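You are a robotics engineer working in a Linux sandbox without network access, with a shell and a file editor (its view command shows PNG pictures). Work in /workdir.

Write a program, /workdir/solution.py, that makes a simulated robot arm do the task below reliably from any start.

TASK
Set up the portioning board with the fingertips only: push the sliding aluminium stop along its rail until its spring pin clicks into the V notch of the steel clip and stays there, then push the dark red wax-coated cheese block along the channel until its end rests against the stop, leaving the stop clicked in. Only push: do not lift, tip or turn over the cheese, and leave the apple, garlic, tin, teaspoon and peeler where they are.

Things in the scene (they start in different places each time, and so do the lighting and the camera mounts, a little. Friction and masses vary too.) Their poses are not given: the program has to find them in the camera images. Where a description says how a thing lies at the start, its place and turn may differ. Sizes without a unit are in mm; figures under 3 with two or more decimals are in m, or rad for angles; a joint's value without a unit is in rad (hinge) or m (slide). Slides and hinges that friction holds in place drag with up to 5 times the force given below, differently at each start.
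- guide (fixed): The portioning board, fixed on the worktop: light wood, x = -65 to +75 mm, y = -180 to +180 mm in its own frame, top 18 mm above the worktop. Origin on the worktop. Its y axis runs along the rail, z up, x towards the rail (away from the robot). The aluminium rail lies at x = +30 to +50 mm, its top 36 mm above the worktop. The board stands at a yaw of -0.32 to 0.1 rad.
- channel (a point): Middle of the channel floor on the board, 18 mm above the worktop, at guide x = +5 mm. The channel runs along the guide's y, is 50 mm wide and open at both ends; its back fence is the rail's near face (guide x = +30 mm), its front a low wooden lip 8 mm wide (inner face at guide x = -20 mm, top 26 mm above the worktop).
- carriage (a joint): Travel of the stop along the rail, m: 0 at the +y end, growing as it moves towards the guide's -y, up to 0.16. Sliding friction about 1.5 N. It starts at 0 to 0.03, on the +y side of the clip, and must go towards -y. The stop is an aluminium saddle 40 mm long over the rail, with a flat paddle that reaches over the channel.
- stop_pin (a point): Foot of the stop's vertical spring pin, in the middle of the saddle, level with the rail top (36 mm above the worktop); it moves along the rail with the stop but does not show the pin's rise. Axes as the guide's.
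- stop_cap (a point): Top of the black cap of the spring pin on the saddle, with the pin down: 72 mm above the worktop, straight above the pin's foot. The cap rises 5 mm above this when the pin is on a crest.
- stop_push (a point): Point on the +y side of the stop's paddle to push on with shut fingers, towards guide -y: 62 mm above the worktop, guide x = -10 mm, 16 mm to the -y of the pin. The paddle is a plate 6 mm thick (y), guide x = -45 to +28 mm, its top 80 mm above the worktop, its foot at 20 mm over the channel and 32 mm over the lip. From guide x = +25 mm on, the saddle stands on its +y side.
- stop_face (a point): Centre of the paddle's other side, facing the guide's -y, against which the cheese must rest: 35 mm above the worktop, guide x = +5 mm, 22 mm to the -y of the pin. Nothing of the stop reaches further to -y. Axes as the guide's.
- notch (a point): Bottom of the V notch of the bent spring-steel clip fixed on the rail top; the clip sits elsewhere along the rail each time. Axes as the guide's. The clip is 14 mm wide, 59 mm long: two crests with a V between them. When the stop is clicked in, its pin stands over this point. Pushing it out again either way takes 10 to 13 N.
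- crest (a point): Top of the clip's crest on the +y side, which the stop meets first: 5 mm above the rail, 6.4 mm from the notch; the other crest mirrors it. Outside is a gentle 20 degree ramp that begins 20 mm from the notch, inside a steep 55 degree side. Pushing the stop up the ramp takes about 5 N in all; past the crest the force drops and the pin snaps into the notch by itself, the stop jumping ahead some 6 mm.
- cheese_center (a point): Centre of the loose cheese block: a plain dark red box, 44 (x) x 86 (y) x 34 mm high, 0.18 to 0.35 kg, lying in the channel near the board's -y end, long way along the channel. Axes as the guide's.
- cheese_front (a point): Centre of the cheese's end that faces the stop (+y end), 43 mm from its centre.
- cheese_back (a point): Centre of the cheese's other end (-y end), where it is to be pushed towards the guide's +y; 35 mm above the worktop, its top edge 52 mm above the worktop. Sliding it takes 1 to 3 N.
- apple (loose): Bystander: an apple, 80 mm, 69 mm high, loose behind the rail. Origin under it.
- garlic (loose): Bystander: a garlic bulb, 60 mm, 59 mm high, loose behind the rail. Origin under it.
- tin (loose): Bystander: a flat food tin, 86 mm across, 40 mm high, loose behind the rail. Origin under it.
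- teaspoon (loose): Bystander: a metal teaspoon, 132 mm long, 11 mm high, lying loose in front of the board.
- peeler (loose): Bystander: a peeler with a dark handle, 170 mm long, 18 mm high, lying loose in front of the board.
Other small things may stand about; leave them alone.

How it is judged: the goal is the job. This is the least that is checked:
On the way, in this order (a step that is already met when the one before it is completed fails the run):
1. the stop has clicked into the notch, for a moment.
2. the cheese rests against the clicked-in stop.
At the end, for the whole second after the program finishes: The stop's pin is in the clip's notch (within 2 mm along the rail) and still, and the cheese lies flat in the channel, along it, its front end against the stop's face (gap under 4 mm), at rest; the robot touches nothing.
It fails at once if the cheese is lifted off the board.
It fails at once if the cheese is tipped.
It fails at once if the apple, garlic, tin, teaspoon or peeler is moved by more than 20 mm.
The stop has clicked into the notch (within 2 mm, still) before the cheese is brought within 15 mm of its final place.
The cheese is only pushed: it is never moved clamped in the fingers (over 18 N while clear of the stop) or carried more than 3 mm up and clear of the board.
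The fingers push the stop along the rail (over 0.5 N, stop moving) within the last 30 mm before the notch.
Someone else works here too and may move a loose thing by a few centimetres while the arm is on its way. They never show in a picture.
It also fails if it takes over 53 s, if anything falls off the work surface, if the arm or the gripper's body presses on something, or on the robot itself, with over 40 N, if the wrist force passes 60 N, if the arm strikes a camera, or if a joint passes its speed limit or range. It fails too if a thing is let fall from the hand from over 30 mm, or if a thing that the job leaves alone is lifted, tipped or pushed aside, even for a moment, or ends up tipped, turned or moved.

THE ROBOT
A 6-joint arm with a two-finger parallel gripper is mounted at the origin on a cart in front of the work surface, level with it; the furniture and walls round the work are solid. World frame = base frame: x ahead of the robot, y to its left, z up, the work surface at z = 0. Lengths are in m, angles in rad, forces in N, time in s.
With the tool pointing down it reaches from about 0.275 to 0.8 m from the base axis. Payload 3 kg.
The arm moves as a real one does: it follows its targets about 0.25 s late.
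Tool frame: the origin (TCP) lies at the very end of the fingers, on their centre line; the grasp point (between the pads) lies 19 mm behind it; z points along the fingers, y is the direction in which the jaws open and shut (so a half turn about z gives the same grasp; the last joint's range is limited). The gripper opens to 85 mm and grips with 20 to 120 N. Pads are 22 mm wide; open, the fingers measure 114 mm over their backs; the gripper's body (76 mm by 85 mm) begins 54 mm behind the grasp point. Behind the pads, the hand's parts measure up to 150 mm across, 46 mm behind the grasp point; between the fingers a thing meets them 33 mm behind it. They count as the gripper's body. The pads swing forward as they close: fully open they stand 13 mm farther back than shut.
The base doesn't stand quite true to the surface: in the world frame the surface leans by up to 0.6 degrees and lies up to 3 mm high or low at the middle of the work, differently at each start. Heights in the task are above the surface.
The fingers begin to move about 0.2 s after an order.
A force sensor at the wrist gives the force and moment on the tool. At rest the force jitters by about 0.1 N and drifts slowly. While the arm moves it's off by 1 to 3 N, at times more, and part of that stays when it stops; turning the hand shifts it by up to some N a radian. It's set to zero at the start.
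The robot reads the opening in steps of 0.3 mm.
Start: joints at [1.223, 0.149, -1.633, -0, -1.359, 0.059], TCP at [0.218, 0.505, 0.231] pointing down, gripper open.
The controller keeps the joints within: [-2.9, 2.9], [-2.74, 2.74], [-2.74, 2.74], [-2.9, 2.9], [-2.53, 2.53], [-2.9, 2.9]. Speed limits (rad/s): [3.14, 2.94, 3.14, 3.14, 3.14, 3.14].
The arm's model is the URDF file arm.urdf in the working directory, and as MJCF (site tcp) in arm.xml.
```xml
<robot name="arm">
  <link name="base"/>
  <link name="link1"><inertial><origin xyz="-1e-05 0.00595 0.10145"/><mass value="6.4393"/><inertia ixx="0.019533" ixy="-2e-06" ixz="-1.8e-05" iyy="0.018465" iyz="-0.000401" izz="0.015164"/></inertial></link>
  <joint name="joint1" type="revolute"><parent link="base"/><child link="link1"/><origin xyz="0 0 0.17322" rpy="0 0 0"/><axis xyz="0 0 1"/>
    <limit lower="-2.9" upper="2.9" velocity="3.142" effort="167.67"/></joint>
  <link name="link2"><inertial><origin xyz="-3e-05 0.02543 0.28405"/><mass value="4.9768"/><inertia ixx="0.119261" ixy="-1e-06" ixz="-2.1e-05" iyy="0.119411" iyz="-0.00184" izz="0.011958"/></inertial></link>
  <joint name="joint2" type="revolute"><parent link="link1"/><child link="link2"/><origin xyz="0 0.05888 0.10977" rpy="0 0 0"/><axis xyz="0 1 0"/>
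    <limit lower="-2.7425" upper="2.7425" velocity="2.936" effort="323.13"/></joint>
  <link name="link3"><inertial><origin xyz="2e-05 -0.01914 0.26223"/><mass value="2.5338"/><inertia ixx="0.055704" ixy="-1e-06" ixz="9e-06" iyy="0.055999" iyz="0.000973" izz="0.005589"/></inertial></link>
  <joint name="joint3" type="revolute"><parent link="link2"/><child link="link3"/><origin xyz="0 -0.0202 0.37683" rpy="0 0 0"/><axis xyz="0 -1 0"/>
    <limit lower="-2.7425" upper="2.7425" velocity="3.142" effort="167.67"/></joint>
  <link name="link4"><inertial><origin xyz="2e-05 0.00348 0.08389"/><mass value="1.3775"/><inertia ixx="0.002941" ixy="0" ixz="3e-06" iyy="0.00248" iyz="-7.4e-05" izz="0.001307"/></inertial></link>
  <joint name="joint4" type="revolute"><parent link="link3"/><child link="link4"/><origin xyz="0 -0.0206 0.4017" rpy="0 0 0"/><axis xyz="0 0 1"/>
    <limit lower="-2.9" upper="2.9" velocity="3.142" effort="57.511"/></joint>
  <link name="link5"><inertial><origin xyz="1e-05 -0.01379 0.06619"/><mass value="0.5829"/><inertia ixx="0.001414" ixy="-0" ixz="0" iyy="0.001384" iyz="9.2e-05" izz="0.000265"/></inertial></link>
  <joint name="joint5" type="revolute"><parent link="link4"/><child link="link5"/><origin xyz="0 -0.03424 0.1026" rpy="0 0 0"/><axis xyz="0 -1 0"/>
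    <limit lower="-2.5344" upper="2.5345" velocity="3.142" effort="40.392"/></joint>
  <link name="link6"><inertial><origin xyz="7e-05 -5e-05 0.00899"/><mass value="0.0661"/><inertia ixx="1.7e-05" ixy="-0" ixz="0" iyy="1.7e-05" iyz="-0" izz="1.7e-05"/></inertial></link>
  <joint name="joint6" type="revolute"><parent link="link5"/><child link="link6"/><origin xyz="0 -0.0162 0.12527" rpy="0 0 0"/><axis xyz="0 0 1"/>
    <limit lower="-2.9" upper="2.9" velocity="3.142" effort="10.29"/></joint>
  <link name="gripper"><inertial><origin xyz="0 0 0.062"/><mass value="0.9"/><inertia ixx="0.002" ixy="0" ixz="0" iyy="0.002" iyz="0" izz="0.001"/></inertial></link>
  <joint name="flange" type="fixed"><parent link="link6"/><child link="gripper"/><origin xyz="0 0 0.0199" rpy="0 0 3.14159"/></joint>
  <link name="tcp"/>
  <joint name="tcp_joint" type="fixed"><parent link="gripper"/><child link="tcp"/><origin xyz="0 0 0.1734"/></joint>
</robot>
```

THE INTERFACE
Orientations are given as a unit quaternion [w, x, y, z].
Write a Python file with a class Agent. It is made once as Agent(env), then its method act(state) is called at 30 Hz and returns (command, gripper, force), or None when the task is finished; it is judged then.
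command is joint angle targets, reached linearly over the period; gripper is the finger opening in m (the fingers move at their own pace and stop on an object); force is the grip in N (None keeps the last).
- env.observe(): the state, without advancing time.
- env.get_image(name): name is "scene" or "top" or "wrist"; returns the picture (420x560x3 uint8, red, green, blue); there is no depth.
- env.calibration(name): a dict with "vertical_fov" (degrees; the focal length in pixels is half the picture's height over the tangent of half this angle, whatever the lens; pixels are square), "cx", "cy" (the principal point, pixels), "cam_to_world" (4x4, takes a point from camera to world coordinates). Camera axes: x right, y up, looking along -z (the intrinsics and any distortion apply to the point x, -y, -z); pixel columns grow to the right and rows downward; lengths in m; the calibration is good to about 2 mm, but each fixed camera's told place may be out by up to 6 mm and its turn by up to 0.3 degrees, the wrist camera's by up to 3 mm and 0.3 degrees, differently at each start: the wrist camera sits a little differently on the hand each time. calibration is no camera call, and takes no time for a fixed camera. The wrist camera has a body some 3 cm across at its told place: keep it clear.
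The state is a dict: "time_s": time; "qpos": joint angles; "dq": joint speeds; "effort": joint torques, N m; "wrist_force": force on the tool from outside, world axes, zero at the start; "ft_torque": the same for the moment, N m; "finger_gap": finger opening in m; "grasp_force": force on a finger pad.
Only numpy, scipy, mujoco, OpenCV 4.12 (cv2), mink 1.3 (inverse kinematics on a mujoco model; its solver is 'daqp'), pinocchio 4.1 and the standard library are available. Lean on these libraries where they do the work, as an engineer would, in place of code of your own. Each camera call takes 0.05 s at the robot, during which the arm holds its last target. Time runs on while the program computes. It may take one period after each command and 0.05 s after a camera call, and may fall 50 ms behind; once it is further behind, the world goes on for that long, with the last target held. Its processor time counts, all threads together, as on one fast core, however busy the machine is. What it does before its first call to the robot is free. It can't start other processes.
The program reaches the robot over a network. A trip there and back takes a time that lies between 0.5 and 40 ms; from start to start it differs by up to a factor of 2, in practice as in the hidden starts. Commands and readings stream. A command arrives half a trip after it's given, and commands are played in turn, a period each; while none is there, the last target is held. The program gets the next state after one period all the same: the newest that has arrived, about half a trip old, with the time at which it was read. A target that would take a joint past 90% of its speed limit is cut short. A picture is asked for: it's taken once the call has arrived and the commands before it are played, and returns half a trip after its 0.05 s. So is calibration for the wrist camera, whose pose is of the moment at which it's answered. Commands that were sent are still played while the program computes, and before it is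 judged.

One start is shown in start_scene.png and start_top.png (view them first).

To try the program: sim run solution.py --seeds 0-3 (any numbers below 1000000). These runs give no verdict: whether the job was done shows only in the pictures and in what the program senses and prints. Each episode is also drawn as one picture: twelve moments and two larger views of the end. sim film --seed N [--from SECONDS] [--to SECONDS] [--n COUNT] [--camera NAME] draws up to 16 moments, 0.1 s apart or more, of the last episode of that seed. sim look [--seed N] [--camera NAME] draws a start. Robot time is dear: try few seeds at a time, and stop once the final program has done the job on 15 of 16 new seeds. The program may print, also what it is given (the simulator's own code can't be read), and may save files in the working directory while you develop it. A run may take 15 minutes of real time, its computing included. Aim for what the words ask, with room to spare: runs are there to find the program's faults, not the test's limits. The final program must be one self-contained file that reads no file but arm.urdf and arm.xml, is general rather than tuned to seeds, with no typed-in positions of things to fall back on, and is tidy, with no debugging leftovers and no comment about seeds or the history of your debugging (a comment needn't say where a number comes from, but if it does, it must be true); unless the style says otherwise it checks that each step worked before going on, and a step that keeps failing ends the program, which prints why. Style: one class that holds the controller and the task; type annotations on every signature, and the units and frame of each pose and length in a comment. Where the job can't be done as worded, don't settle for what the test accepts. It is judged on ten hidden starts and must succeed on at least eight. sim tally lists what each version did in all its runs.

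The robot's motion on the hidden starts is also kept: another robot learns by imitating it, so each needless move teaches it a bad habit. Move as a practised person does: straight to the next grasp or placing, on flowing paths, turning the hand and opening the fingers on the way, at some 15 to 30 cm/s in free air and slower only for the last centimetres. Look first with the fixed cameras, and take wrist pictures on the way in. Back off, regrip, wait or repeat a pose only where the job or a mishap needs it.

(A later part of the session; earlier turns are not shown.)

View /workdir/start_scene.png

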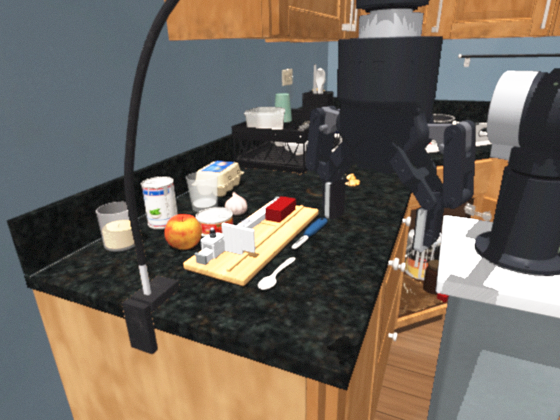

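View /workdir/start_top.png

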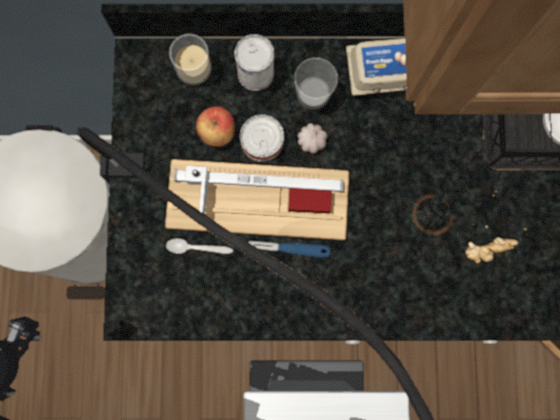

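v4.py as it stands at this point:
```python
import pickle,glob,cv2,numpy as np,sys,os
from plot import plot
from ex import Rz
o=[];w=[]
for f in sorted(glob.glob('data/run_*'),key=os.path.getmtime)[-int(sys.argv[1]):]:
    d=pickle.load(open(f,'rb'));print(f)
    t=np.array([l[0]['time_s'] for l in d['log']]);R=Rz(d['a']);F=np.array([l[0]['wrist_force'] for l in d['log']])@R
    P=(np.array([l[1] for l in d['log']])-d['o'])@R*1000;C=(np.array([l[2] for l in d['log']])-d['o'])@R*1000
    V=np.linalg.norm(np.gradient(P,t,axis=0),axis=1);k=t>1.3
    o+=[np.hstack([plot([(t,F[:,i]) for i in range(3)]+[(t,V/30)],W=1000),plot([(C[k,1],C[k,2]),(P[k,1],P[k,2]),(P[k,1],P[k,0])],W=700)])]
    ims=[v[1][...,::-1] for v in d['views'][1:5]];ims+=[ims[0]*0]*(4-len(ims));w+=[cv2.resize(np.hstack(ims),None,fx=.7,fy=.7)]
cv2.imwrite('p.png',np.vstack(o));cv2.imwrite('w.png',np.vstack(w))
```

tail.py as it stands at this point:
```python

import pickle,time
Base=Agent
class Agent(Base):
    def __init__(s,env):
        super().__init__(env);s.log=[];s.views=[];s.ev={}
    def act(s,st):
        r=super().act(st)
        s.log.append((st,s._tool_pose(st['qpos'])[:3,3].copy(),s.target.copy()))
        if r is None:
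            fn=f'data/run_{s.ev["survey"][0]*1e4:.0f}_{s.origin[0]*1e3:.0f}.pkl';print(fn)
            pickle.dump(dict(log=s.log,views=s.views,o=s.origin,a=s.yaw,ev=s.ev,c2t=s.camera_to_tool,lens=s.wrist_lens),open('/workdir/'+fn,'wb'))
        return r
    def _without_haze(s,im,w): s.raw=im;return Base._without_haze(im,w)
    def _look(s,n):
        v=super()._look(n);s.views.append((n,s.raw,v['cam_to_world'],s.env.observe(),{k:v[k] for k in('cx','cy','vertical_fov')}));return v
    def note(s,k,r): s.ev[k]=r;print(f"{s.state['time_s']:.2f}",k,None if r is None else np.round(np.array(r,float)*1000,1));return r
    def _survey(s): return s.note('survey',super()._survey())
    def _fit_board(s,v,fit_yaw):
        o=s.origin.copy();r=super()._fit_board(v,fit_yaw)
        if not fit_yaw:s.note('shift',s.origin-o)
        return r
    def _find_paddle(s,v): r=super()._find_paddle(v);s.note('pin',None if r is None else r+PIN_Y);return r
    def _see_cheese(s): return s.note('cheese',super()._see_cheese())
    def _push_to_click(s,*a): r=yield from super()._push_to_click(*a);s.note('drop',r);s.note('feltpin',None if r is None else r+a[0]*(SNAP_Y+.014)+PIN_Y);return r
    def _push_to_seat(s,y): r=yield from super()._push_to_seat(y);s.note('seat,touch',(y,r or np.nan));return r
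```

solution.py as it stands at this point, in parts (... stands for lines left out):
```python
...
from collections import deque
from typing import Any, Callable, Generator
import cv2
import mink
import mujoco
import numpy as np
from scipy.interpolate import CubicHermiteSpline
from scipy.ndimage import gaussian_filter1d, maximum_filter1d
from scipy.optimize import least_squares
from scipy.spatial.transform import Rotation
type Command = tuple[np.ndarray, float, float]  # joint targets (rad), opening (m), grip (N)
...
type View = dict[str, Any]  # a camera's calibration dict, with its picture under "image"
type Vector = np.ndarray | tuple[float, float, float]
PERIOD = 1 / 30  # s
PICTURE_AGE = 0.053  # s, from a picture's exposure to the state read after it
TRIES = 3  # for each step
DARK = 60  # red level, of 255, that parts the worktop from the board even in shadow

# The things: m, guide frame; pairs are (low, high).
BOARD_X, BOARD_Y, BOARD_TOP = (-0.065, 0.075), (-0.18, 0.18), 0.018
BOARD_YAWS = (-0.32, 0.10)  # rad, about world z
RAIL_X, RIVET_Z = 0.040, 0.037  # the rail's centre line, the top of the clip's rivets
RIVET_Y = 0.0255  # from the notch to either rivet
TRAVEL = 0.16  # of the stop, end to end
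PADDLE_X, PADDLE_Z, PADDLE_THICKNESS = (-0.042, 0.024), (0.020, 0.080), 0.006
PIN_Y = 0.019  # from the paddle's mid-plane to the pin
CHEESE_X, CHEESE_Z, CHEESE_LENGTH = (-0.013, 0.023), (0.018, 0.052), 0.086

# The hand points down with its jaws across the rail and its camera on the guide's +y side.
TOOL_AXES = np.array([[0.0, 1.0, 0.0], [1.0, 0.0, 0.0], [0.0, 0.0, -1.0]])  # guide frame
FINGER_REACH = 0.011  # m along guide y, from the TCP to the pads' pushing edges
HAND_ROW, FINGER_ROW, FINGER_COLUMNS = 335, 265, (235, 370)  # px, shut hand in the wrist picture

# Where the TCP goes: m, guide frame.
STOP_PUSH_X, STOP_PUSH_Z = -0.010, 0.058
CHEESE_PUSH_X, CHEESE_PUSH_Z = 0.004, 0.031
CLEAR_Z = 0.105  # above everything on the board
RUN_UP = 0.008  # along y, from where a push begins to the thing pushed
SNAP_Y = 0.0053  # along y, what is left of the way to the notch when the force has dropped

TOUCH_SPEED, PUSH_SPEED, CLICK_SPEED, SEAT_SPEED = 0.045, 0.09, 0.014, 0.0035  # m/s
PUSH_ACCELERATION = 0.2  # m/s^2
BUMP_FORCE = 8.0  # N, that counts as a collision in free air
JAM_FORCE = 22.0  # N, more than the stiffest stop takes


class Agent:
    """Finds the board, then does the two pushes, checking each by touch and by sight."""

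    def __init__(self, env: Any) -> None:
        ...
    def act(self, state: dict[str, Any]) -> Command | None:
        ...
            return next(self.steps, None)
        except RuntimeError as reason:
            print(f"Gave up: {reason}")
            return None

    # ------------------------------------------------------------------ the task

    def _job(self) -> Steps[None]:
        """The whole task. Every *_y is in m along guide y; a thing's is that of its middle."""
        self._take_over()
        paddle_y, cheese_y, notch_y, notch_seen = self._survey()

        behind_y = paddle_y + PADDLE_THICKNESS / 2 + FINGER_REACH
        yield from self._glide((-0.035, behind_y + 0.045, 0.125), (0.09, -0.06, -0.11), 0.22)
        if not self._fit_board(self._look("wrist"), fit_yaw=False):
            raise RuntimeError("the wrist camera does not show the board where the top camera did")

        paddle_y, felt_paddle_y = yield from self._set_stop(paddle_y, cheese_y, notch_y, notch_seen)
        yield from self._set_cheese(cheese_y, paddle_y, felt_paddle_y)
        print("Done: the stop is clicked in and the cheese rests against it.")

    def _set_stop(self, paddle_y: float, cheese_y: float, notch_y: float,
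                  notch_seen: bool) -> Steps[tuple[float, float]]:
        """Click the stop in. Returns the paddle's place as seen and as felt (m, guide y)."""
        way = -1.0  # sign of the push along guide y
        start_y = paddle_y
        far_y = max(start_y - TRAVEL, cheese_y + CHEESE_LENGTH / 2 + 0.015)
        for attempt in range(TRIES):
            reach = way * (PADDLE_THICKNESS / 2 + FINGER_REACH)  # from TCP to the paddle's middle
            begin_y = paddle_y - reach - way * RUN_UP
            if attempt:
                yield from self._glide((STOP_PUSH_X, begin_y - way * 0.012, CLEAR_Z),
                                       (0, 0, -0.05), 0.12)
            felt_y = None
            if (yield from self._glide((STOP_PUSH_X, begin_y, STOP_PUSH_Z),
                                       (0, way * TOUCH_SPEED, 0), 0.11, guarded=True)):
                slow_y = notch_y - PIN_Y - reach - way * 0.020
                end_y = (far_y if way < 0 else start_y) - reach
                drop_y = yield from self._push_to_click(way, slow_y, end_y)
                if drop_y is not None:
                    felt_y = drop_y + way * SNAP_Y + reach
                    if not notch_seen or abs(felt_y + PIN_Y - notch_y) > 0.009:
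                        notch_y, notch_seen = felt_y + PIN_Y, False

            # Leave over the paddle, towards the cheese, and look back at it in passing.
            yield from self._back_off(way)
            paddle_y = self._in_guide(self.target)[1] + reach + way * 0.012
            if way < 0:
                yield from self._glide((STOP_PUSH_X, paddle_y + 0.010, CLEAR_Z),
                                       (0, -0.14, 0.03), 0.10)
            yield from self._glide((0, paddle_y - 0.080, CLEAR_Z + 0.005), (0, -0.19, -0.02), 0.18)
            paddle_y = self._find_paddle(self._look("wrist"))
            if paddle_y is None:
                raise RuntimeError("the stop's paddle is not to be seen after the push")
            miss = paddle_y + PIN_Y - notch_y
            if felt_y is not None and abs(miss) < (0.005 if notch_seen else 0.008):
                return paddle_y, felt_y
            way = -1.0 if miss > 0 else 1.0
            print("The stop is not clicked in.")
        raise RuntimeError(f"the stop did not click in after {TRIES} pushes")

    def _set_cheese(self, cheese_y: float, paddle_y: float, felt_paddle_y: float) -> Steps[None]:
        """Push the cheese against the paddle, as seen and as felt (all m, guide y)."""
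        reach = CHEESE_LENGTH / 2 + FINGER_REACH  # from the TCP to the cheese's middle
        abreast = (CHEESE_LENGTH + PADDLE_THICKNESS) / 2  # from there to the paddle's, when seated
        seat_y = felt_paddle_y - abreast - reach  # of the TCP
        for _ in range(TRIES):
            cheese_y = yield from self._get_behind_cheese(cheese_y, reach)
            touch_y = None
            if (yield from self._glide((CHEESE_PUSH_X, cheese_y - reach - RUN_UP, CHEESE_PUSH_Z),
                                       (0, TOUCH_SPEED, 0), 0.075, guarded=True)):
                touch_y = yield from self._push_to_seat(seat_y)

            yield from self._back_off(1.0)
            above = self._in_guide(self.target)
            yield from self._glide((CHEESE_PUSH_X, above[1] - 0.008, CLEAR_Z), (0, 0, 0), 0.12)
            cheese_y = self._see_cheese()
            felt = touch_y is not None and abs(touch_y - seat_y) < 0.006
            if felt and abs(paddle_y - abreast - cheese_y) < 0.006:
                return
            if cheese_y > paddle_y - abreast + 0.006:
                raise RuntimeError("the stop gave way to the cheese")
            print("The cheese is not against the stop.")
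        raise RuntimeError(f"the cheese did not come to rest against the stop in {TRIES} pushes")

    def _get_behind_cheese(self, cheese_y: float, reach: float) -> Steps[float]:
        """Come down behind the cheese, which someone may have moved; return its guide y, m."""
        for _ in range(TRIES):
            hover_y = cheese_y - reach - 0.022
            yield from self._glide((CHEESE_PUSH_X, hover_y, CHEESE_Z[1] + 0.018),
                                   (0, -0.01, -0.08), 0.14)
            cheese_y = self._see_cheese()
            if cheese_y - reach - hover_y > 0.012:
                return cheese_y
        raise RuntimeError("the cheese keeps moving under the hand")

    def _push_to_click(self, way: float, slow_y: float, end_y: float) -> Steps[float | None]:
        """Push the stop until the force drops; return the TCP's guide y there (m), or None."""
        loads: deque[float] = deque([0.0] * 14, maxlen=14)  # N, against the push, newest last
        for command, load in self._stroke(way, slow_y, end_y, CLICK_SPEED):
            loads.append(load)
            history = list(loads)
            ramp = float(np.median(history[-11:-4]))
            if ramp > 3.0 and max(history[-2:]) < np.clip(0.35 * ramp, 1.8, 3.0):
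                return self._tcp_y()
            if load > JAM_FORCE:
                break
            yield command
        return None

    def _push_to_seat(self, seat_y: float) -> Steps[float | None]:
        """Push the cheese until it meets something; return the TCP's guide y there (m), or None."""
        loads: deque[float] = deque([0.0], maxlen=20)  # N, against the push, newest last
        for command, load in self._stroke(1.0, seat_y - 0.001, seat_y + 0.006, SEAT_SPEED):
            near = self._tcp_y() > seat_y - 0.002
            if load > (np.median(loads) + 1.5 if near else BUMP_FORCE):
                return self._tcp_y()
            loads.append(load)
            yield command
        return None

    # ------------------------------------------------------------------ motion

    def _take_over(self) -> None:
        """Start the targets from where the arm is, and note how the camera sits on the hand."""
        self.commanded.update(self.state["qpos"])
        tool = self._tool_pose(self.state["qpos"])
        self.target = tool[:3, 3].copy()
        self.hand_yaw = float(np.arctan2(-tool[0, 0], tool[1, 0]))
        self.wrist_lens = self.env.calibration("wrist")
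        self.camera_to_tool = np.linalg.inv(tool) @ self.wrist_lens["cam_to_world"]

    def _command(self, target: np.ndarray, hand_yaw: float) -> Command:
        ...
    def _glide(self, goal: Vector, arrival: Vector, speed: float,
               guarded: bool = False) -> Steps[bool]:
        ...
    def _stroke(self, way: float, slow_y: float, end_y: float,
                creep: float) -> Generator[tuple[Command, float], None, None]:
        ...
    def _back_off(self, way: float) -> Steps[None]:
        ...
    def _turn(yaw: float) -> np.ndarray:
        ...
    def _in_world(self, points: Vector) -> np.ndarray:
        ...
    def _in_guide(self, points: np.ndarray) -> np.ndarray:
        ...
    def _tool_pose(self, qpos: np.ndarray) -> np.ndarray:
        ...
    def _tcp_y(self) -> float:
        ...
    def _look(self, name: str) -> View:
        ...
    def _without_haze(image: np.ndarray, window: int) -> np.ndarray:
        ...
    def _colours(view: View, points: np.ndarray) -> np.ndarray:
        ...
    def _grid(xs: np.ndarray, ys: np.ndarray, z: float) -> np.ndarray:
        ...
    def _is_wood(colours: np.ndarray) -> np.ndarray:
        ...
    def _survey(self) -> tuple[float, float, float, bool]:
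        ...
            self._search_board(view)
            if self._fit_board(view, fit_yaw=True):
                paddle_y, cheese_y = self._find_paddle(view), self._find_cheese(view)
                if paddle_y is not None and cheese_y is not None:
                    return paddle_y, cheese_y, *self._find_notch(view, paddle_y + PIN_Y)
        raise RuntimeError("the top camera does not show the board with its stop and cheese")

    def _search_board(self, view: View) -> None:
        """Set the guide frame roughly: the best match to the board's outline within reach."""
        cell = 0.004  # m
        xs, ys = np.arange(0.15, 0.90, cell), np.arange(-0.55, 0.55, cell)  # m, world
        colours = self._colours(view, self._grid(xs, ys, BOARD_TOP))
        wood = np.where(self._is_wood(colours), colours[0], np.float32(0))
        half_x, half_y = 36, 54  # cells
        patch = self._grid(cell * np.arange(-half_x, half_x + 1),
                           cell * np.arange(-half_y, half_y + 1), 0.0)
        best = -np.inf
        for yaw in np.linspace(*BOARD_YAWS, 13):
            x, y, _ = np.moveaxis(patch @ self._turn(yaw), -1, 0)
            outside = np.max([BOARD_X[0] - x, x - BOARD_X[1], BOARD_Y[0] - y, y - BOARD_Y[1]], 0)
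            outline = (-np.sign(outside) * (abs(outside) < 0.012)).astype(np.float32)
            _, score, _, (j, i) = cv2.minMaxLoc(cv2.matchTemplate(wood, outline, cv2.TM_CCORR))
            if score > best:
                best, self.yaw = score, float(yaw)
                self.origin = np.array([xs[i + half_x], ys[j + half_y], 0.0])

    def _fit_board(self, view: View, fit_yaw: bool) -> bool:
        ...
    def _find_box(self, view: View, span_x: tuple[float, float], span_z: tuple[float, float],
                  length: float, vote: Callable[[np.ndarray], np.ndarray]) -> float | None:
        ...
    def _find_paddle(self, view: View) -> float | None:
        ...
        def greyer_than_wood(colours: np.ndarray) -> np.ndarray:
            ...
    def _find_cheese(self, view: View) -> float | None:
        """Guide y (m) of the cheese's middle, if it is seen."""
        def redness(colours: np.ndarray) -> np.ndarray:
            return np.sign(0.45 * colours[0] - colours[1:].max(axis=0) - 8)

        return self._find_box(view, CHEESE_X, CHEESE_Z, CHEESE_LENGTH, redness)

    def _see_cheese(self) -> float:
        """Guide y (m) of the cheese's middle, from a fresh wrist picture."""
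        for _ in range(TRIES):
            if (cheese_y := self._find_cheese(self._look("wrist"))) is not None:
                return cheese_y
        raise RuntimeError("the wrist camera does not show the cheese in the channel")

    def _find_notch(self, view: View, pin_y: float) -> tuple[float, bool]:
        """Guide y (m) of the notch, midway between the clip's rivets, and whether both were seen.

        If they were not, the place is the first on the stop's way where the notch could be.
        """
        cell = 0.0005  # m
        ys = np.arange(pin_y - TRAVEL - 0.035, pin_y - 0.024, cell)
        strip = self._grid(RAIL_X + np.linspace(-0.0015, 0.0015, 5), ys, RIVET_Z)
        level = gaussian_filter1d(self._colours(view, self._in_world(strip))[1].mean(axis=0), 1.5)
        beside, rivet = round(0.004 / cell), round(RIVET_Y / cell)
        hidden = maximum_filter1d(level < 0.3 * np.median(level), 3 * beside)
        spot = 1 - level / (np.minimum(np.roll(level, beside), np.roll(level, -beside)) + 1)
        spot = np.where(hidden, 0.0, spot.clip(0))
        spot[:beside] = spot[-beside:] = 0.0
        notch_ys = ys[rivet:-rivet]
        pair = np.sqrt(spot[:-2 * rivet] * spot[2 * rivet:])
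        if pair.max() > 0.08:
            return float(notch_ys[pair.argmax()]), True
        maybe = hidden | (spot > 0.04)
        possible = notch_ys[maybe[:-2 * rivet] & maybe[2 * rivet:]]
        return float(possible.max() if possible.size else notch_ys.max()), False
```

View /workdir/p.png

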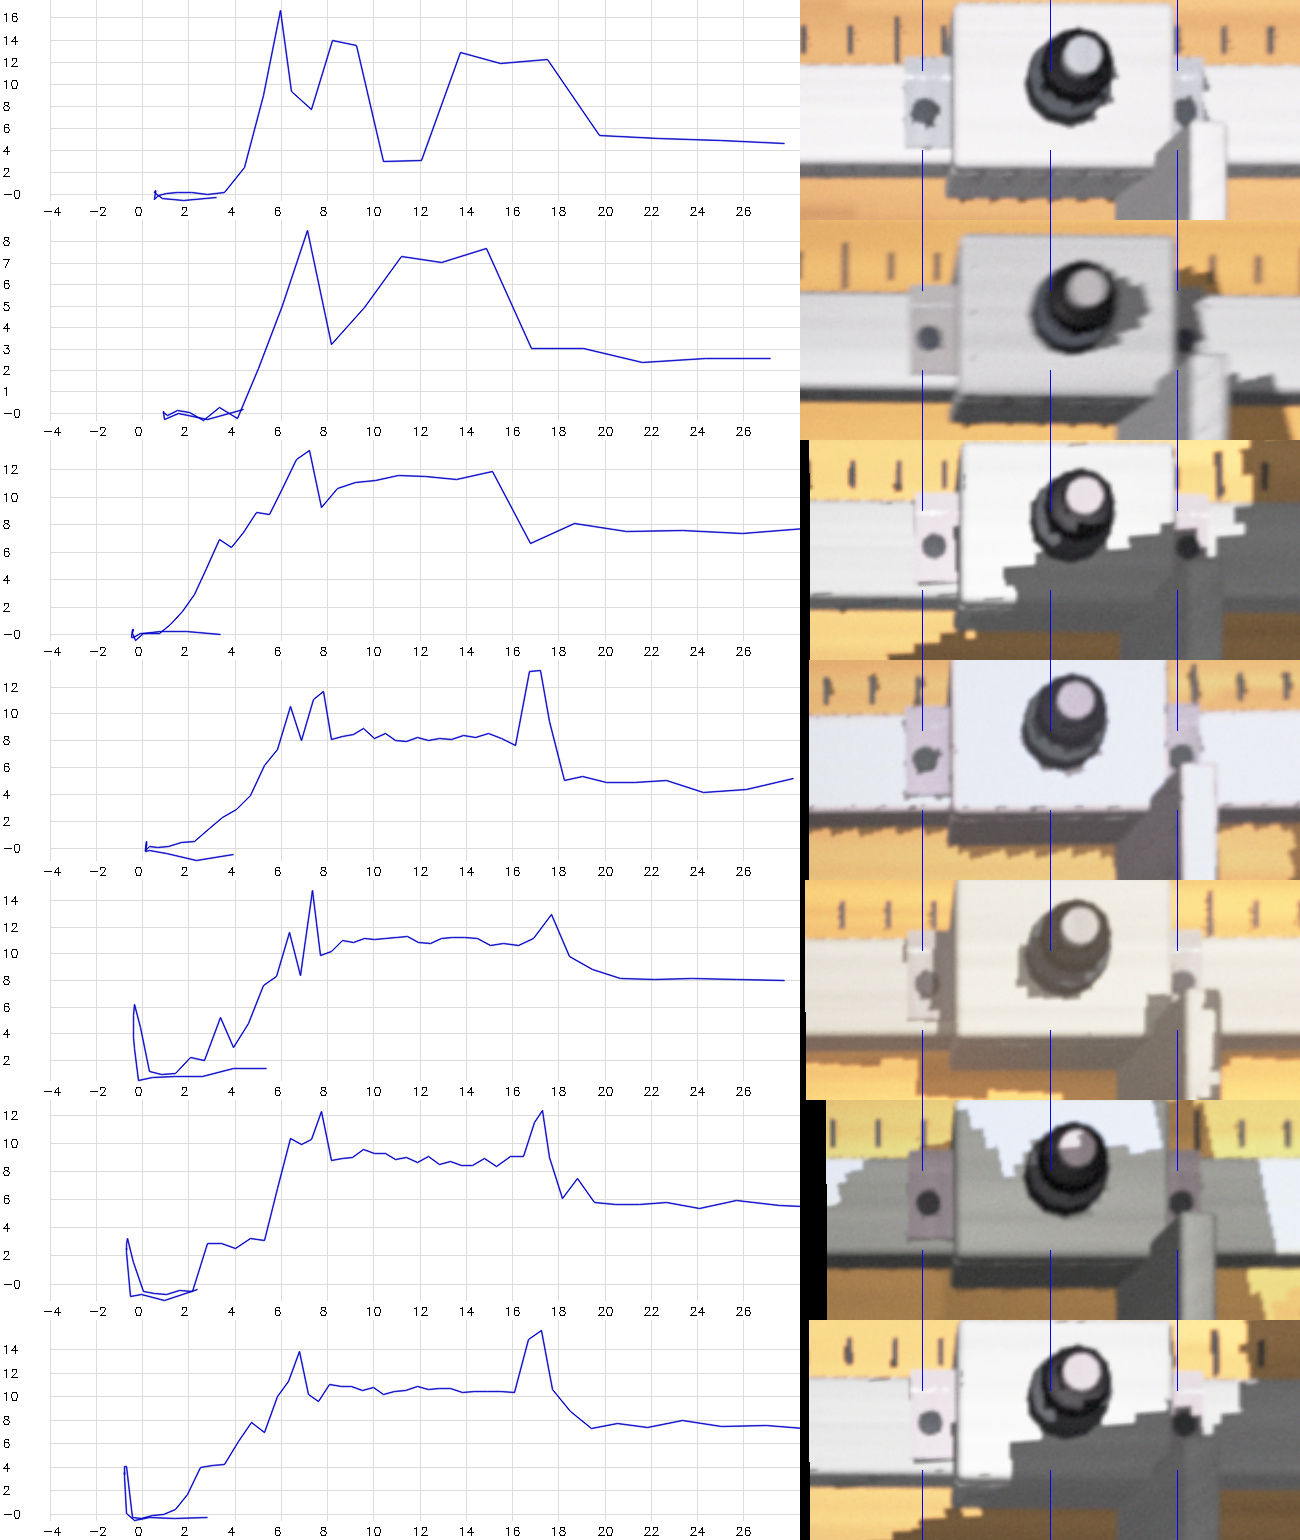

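```bash
cd /workdir; python - <<'E'
s=open('solution.py').read()
def rep(a,b):
    global s
    assert s.count(a)==1,a
    s=s.replace(a,b)
i=s.index("    def _job");j=s.index("    # ------------------------------------------------------------------ motion")
s=s[:i]+'''    def _job(self) -> Steps[None]:
        """The whole task. Every *_y is in m along guide y; a thing's is that of its middle."""
        self._take_over()
        paddle_y, cheese_y, notch_y, notch_seen = self._survey()

        behind_y = paddle_y + PADDLE_REACH
        yield from self._glide((-0.035, behind_y + 0.045, 0.125), (0.09, -0.06, -0.11), 0.22)
        if not any(self._fit_board(self._look("wrist"), fit_yaw=False) for _ in range(TRIES)):
            raise RuntimeError("the wrist camera does not show the board where the top camera did")

        seen_y, felt_y = yield from self._set_stop(paddle_y, cheese_y, notch_y, notch_seen)
        yield from self._set_cheese(cheese_y, seen_y, felt_y)
        print("Done: the stop is clicked in and the cheese rests against it.")

    def _set_stop(self, paddle_y: float, cheese_y: float, notch_y: float,
                  notch_seen: bool) -> Steps[tuple[float, float | None]]:
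        """Click the stop in; return the paddle's place as seen and as felt (all m, guide y)."""
        way = -1.0  # sign of the push along guide y
        start_y = paddle_y
        far_y = max(start_y - TRAVEL, cheese_y + CHEESE_LENGTH / 2 + 0.015)
        for attempt in range(TRIES):
            reach = way * PADDLE_REACH
            begin_y = paddle_y - reach - way * RUN_UP
            if attempt:
                yield from self._glide((STOP_PUSH_X, begin_y - way * 0.012, CLEAR_Z),
                                       (0, 0, -0.05), 0.12)
            felt_y = None
            if (yield from self._glide((STOP_PUSH_X, begin_y, STOP_PUSH_Z),
                                       (0, way * TOUCH_SPEED, 0), 0.11, guarded=True)):
                ramp_y = notch_y - way * RAMP_Y - PIN_Y - reach  # of the TCP
                end_y = (far_y if way < 0 else start_y) - reach
                crest_y = yield from self._push_to_click(way, ramp_y, end_y)
                if crest_y is not None:
                    felt_y = crest_y + way * SNAP_Y + reach
                    notch_y = notch_y if notch_seen else felt_y + PIN_Y
                paddle_y = self._in_guide(self.target)[1] + reach

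            paddle_y = yield from self._leave_stop(way, paddle_y)
            miss = paddle_y + PIN_Y - notch_y
            # A notch that was only felt is off by the wrist camera's mounting error as well.
            if abs(miss) < 0.005 if notch_seen else felt_y is not None and abs(miss) < 0.008:
                return paddle_y, felt_y
            print(f"The stop is not clicked in: its pin is {1000 * miss:+.0f} mm from the notch.")
            way = -1.0 if miss > 0 else 1.0
        raise RuntimeError(f"the stop did not click in after {TRIES} pushes")

    def _leave_stop(self, way: float, paddle_y: float) -> Steps[float]:
        """Head for the cheese and look at the paddle in passing; return its guide y, m."""
        yield from self._back_off(way)
        if way < 0:
            yield from self._glide((STOP_PUSH_X, paddle_y + 0.010, CLEAR_Z), (0, -0.14, 0.03), 0.10)
        yield from self._glide((0, paddle_y - 0.080, CLEAR_Z + 0.005), (0, -0.19, -0.02), 0.18)
        return self._see(self._find_paddle, "the stop's paddle")

    def _set_cheese(self, cheese_y: float, seen_y: float, felt_y: float | None) -> Steps[None]:
        """Push the cheese against the paddle, given as seen and as felt (all m, guide y)."""
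        abreast = (CHEESE_LENGTH + PADDLE_THICKNESS) / 2  # m, between their middles when touching
        paddle_y, doubt = (seen_y, 0.006) if felt_y is None else (felt_y, 0.0015)
        seat_y = paddle_y - abreast - CHEESE_REACH  # of the TCP
        for _ in range(TRIES):
            cheese_y = yield from self._get_behind_cheese(cheese_y)
            begin_y = cheese_y - CHEESE_REACH - RUN_UP
            touch_y = None
            if (yield from self._glide((CHEESE_PUSH_X, begin_y, CHEESE_PUSH_Z),
                                       (0, TOUCH_SPEED, 0), 0.075, guarded=True)):
                touch_y = yield from self._push_to_seat(seat_y - doubt, seat_y + doubt + 0.004)

            yield from self._back_off(1.0)
            clear_y = self._in_guide(self.target)[1] - 0.008
            yield from self._glide((CHEESE_PUSH_X, clear_y, CLEAR_Z), (0, 0, 0), 0.12)
            cheese_y = self._see(self._find_cheese, "the cheese")
            gap = seen_y - abreast - cheese_y
            if gap < -0.006:
                raise RuntimeError("the stop gave way to the cheese")
            if gap < 0.006 and touch_y is not None and touch_y > seat_y - doubt - 0.001:
                return
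            print("The cheese is not against the stop.")
        raise RuntimeError(f"the cheese did not come to rest against the stop in {TRIES} pushes")

    def _get_behind_cheese(self, cheese_y: float) -> Steps[float]:
        """Start down behind the cheese, which someone may have moved; return its guide y, m."""
        for _ in range(TRIES):
            hover_y = cheese_y - CHEESE_REACH - 0.022
            yield from self._glide((CHEESE_PUSH_X, hover_y, CHEESE_Z[1] + 0.018),
                                   (0, -0.01, -0.08), 0.14)
            cheese_y = self._see(self._find_cheese, "the cheese")
            if cheese_y - CHEESE_REACH - hover_y > 0.012:
                return cheese_y
        raise RuntimeError("the cheese keeps moving under the hand")

    def _push_to_click(self, way: float, slow_y: float, end_y: float) -> Steps[float | None]:
        """Push the stop until the force collapses; return the TCP's guide y (m) at the crest.

        None if end_y is reached or the stop jams first.
        """
        loads: deque[float] = deque([0.0] * 16, maxlen=16)  # N, against the push, newest last
        places: deque[float] = deque([self._tcp_y()] * 16, maxlen=16)  # m, the TCP's guide y
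        for command, load in self._stroke(way, slow_y, end_y, CLICK_SPEED):
            loads.append(load)
            places.append(self._tcp_y())
            history = np.array(loads)
            on_ramp = np.median(history[:-5])
            if on_ramp - history[-2:].max() > max(CLICK_DROP, 0.6 * on_ramp):
                return places[np.flatnonzero(history > 0.7 * on_ramp - 0.5)[-1]]
            if history[-2:].min() > JAM_FORCE:
                break
            yield command
        return None

    def _push_to_seat(self, slow_y: float, end_y: float) -> Steps[float | None]:
        """Push the cheese until it meets something; return the TCP's guide y (m) there, or None."""
        loads: deque[float] = deque([0.0], maxlen=20)  # N, against the push, newest last
        for command, load in self._stroke(1.0, slow_y, end_y, SEAT_SPEED):
            tcp_y = self._tcp_y()
            if load > (np.median(loads) + SEAT_RISE if tcp_y > slow_y else BUMP_FORCE):
                return tcp_y
            loads.append(load)
            yield command
        return None

'''+s[j:]
i=s.index("    def _see_cheese");j=s.index("    def _find_notch")
s=s[:i]+s[j:]
rep("    def _search_board",'''    def _see(self, find: Callable[[View], float | None], thing: str) -> float:
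        """Guide y (m) of the thing that find picks out of a fresh wrist picture."""
        for _ in range(TRIES):
            if (y := find(self._look("wrist"))) is not None:
                return y
        raise RuntimeError(f"the wrist camera does not show {thing}")

    def _search_board''')
rep("TRAVEL = 0.16","RAMP_Y = 0.020  # from the notch to the foot of either ramp\nSNAP_Y = 0.0055  # from the notch to where the pushing force begins to fall\nTRAVEL = 0.16")
rep("SNAP_Y = 0.0053  # along y, what is left of the way to the notch when the force has dropped\n","")
rep("HAND_ROW, FINGER_ROW, FINGER_COLUMNS =","PADDLE_REACH = FINGER_REACH + PADDLE_THICKNESS / 2  # m, from the pushing TCP to the paddle's middle\nCHEESE_REACH = FINGER_REACH + CHEESE_LENGTH / 2  # m, and to the cheese's\nHAND_ROW, FINGER_ROW, FINGER_COLUMNS =")
rep("BUMP_FORCE = 8.0  # N, that counts as a collision in free air\n","CLICK_DROP = 3.0  # N, the least fall in force that counts as the click\nSEAT_RISE = 1.5  # N, the rise over sliding friction that shows the cheese has met the stop\nBUMP_FORCE = 8.0  # N, that counts as running into something\n")
open('solution.py','w').write(s)
s=open('tail.py').read()
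rep("    def _see_cheese(s): return s.note('cheese',super()._see_cheese())\n","    def _find_cheese(s,v): return s.note('cheese',super()._find_cheese(v))\n")
rep("s.note('drop',r);","")
rep("(s,y): r=yield from super()._push_to_seat(y);s.note('seat,touch',(y,","(s,y,e): r=yield from super()._push_to_seat(y,e);s.note('seat,touch',(y+.0015,")
open('tail.py','w').write(s)
E
cat > f1.py <<'E'
Dev=Agent
class Agent(Dev):
    # faults: stop push ends early; cheese is 30 mm further back than first seen; cheese push ends early
    n=0;m=0
    def _survey(s): p,c,n,k=super()._survey();return p,c+.03,n,k
    def _push_to_click(s,w,a,e):
        s.n+=1;return (yield from super()._push_to_click(w,a,a-.004 if s.n==1 else e))
    def _push_to_seat(s,y,e):
        s.m+=1;return (yield from (super()._push_to_seat(y-.02,y-.02) if s.m==1 else super()._push_to_seat(y,e)))
E
cat > f2.py <<'E'
Dev=Agent
class Agent(Dev):
    # faults: stop pushed right through the clip; cheese 30 mm nearer than first seen
    n=0
    def _survey(s): p,c,n,k=super()._survey();return p,c-.03,n,k
    def _push_to_click(s,w,a,e):
        s.n+=1
        if s.n==1:
            for c,l in s._stroke(w,a,a-.045,.025): yield c
            return None
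        return (yield from super()._push_to_click(w,a,e))
E
cat solution.py tail.py > dev.py; cat dev.py f1.py > d1.py; cat dev.py f2.py > d2.py; sim run d1.py --seeds 6; sim run d2.py --seeds 2;  sim run dev.py --seeds 8-11; python v4.py 6
```

View /workdir/p.png

```text
seed 6: ran (18.02 s)
  peaks (forces smoothed over 0.04 s; joint_speed as a share of its limit): {'wrist_N': 13.65, 'joint_speed': 0.24}
  printed:
    0.00 pin 129.0
    0.00 cheese -123.5
    0.00 survey [ 110.  -123.5   32.  1000. ]
    1.78 shift [-2.5 -0.6  0. ]
    4.05 feltpin None
    5.42 pin 46.5
    The stop is not clicked in: its pin is +14 mm from the notch.
    8.15 feltpin 36.0
    9.51 pin 34.5
    10.40 cheese -121.0
    10.73 cheese -121.0
    12.50 seat,touch [-103.   nan]
    13.46 cheese -53.0
    The cheese is not against the stop.
    13.78 cheese -53.0
    15.75 seat,touch [-83.  -82.8]
    16.72 cheese -29.5
    Done: the stop is clicked in and the cheese rests against it.
    data/run_1100_466.pkl
seed 6 drawn, picture: /workdir/pics/film_35_6.png
1 run
seed 2: ran (17.59 s)
  peaks (forces smoothed over 0.04 s; joint_speed as a share of its limit): {'wrist_N': 19.68, 'joint_speed': 0.2}
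  printed:
    0.00 pin 135.5
    0.00 cheese -109.5
    0.00 survey [ 116.5 -109.5   36.5 1000. ]
    1.69 shift [-7.3 -5.9  0. ]
    6.85 pin 10.0
    The stop is not clicked in: its pin is -27 mm from the notch.
    9.72 feltpin 39.1
    10.47 pin 38.0
    11.70 cheese -105.0
    15.33 seat,touch [-79.9 -77. ]
    16.29 cheese -24.0
    Done: the stop is clicked in and the cheese rests against it.
    data/run_1165_459.pkl
seed 2 drawn, picture: /workdir/pics/film_36_2.png
1 run
seed 8: ran (13.87 s)
  peaks (forces smoothed over 0.04 s; joint_speed as a share of its limit): {'wrist_N': 13.45, 'joint_speed': 0.3}
  printed:
    0.00 pin 126.5
    0.00 cheese -113.0
    0.00 survey [ 107.5 -113.    46.5    0. ]
    1.39 shift [-1.2 -1.7  0. ]
    6.62 feltpin 18.5
    7.98 pin 18.0
    8.88 cheese -109.5
    11.61 seat,touch [-100.5  -99.2]
    12.57 cheese -45.5
    Done: the stop is clicked in and the cheese rests against it.
    data/run_1075_453.pkl
seed 9: ran (12.21 s)
  peaks (forces smoothed over 0.04 s; joint_speed as a share of its limit): {'wrist_N': 9.34, 'joint_speed': 0.29}
  printed:
    0.00 pin 109.5
    0.00 cheese -114.5
    0.00 survey [  90.5 -114.5   50.5 1000. ]
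    1.79 shift [-9.2 -3.4  0. ]
    4.53 feltpin 52.8
    5.88 pin 52.0
    7.04 cheese -111.5
    9.94 seat,touch [-66.2 -65.7]
    10.91 cheese -11.5
    Done: the stop is clicked in and the cheese rests against it.
    data/run_905_432.pkl
seed 10: ran (12.2 s)
  peaks (forces smoothed over 0.04 s; joint_speed as a share of its limit): {'wrist_N': 14.03, 'joint_speed': 0.2}
  printed:
    0.00 pin 112.5
    0.00 cheese -100.0
    0.00 survey [  93.5 -100.    -2.  1000. ]
    1.86 shift [-5.9 -4.3  0. ]
    5.26 feltpin 0.6
    6.62 pin 0.5
    7.31 cheese -97.5
    9.94 seat,touch [-118.4 -116.1]
    10.90 cheese -63.0
    Done: the stop is clicked in and the cheese rests against it.
    data/run_935_507.pkl
seed 11: ran (12.41 s)
  peaks (forces smoothed over 0.04 s; joint_speed as a share of its limit): {'wrist_N': 11.4, 'joint_speed': 0.18}
  printed:
    0.00 pin 132.5
    0.00 cheese -110.0
    0.00 survey [ 113.5 -110.    50.  1000. ]
    1.96 shift [ 5.4 -2.1  0. ]
    4.89 feltpin 55.6
    6.25 pin 51.0
    7.38 cheese -106.5
    10.14 seat,touch [-63.4 -63.5]
    11.11 cheese -10.5
    Done: the stop is clicked in and the cheese rests against it.
    data/run_1135_519.pkl
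seed 8 drawn, picture: /workdir/pics/film_40_8.png
seed 9 drawn, picture: /workdir/pics/film_40_9.png
seed 10 drawn, picture: /workdir/pics/film_40_10.png
seed 11 drawn, picture: /workdir/pics/film_40_11.png
4 run
data/run_1100_466.pkl
data/run_1165_459.pkl
data/run_935_507.pkl
data/run_1135_519.pkl
data/run_905_432.pkl
data/run_1075_453.pkl
```

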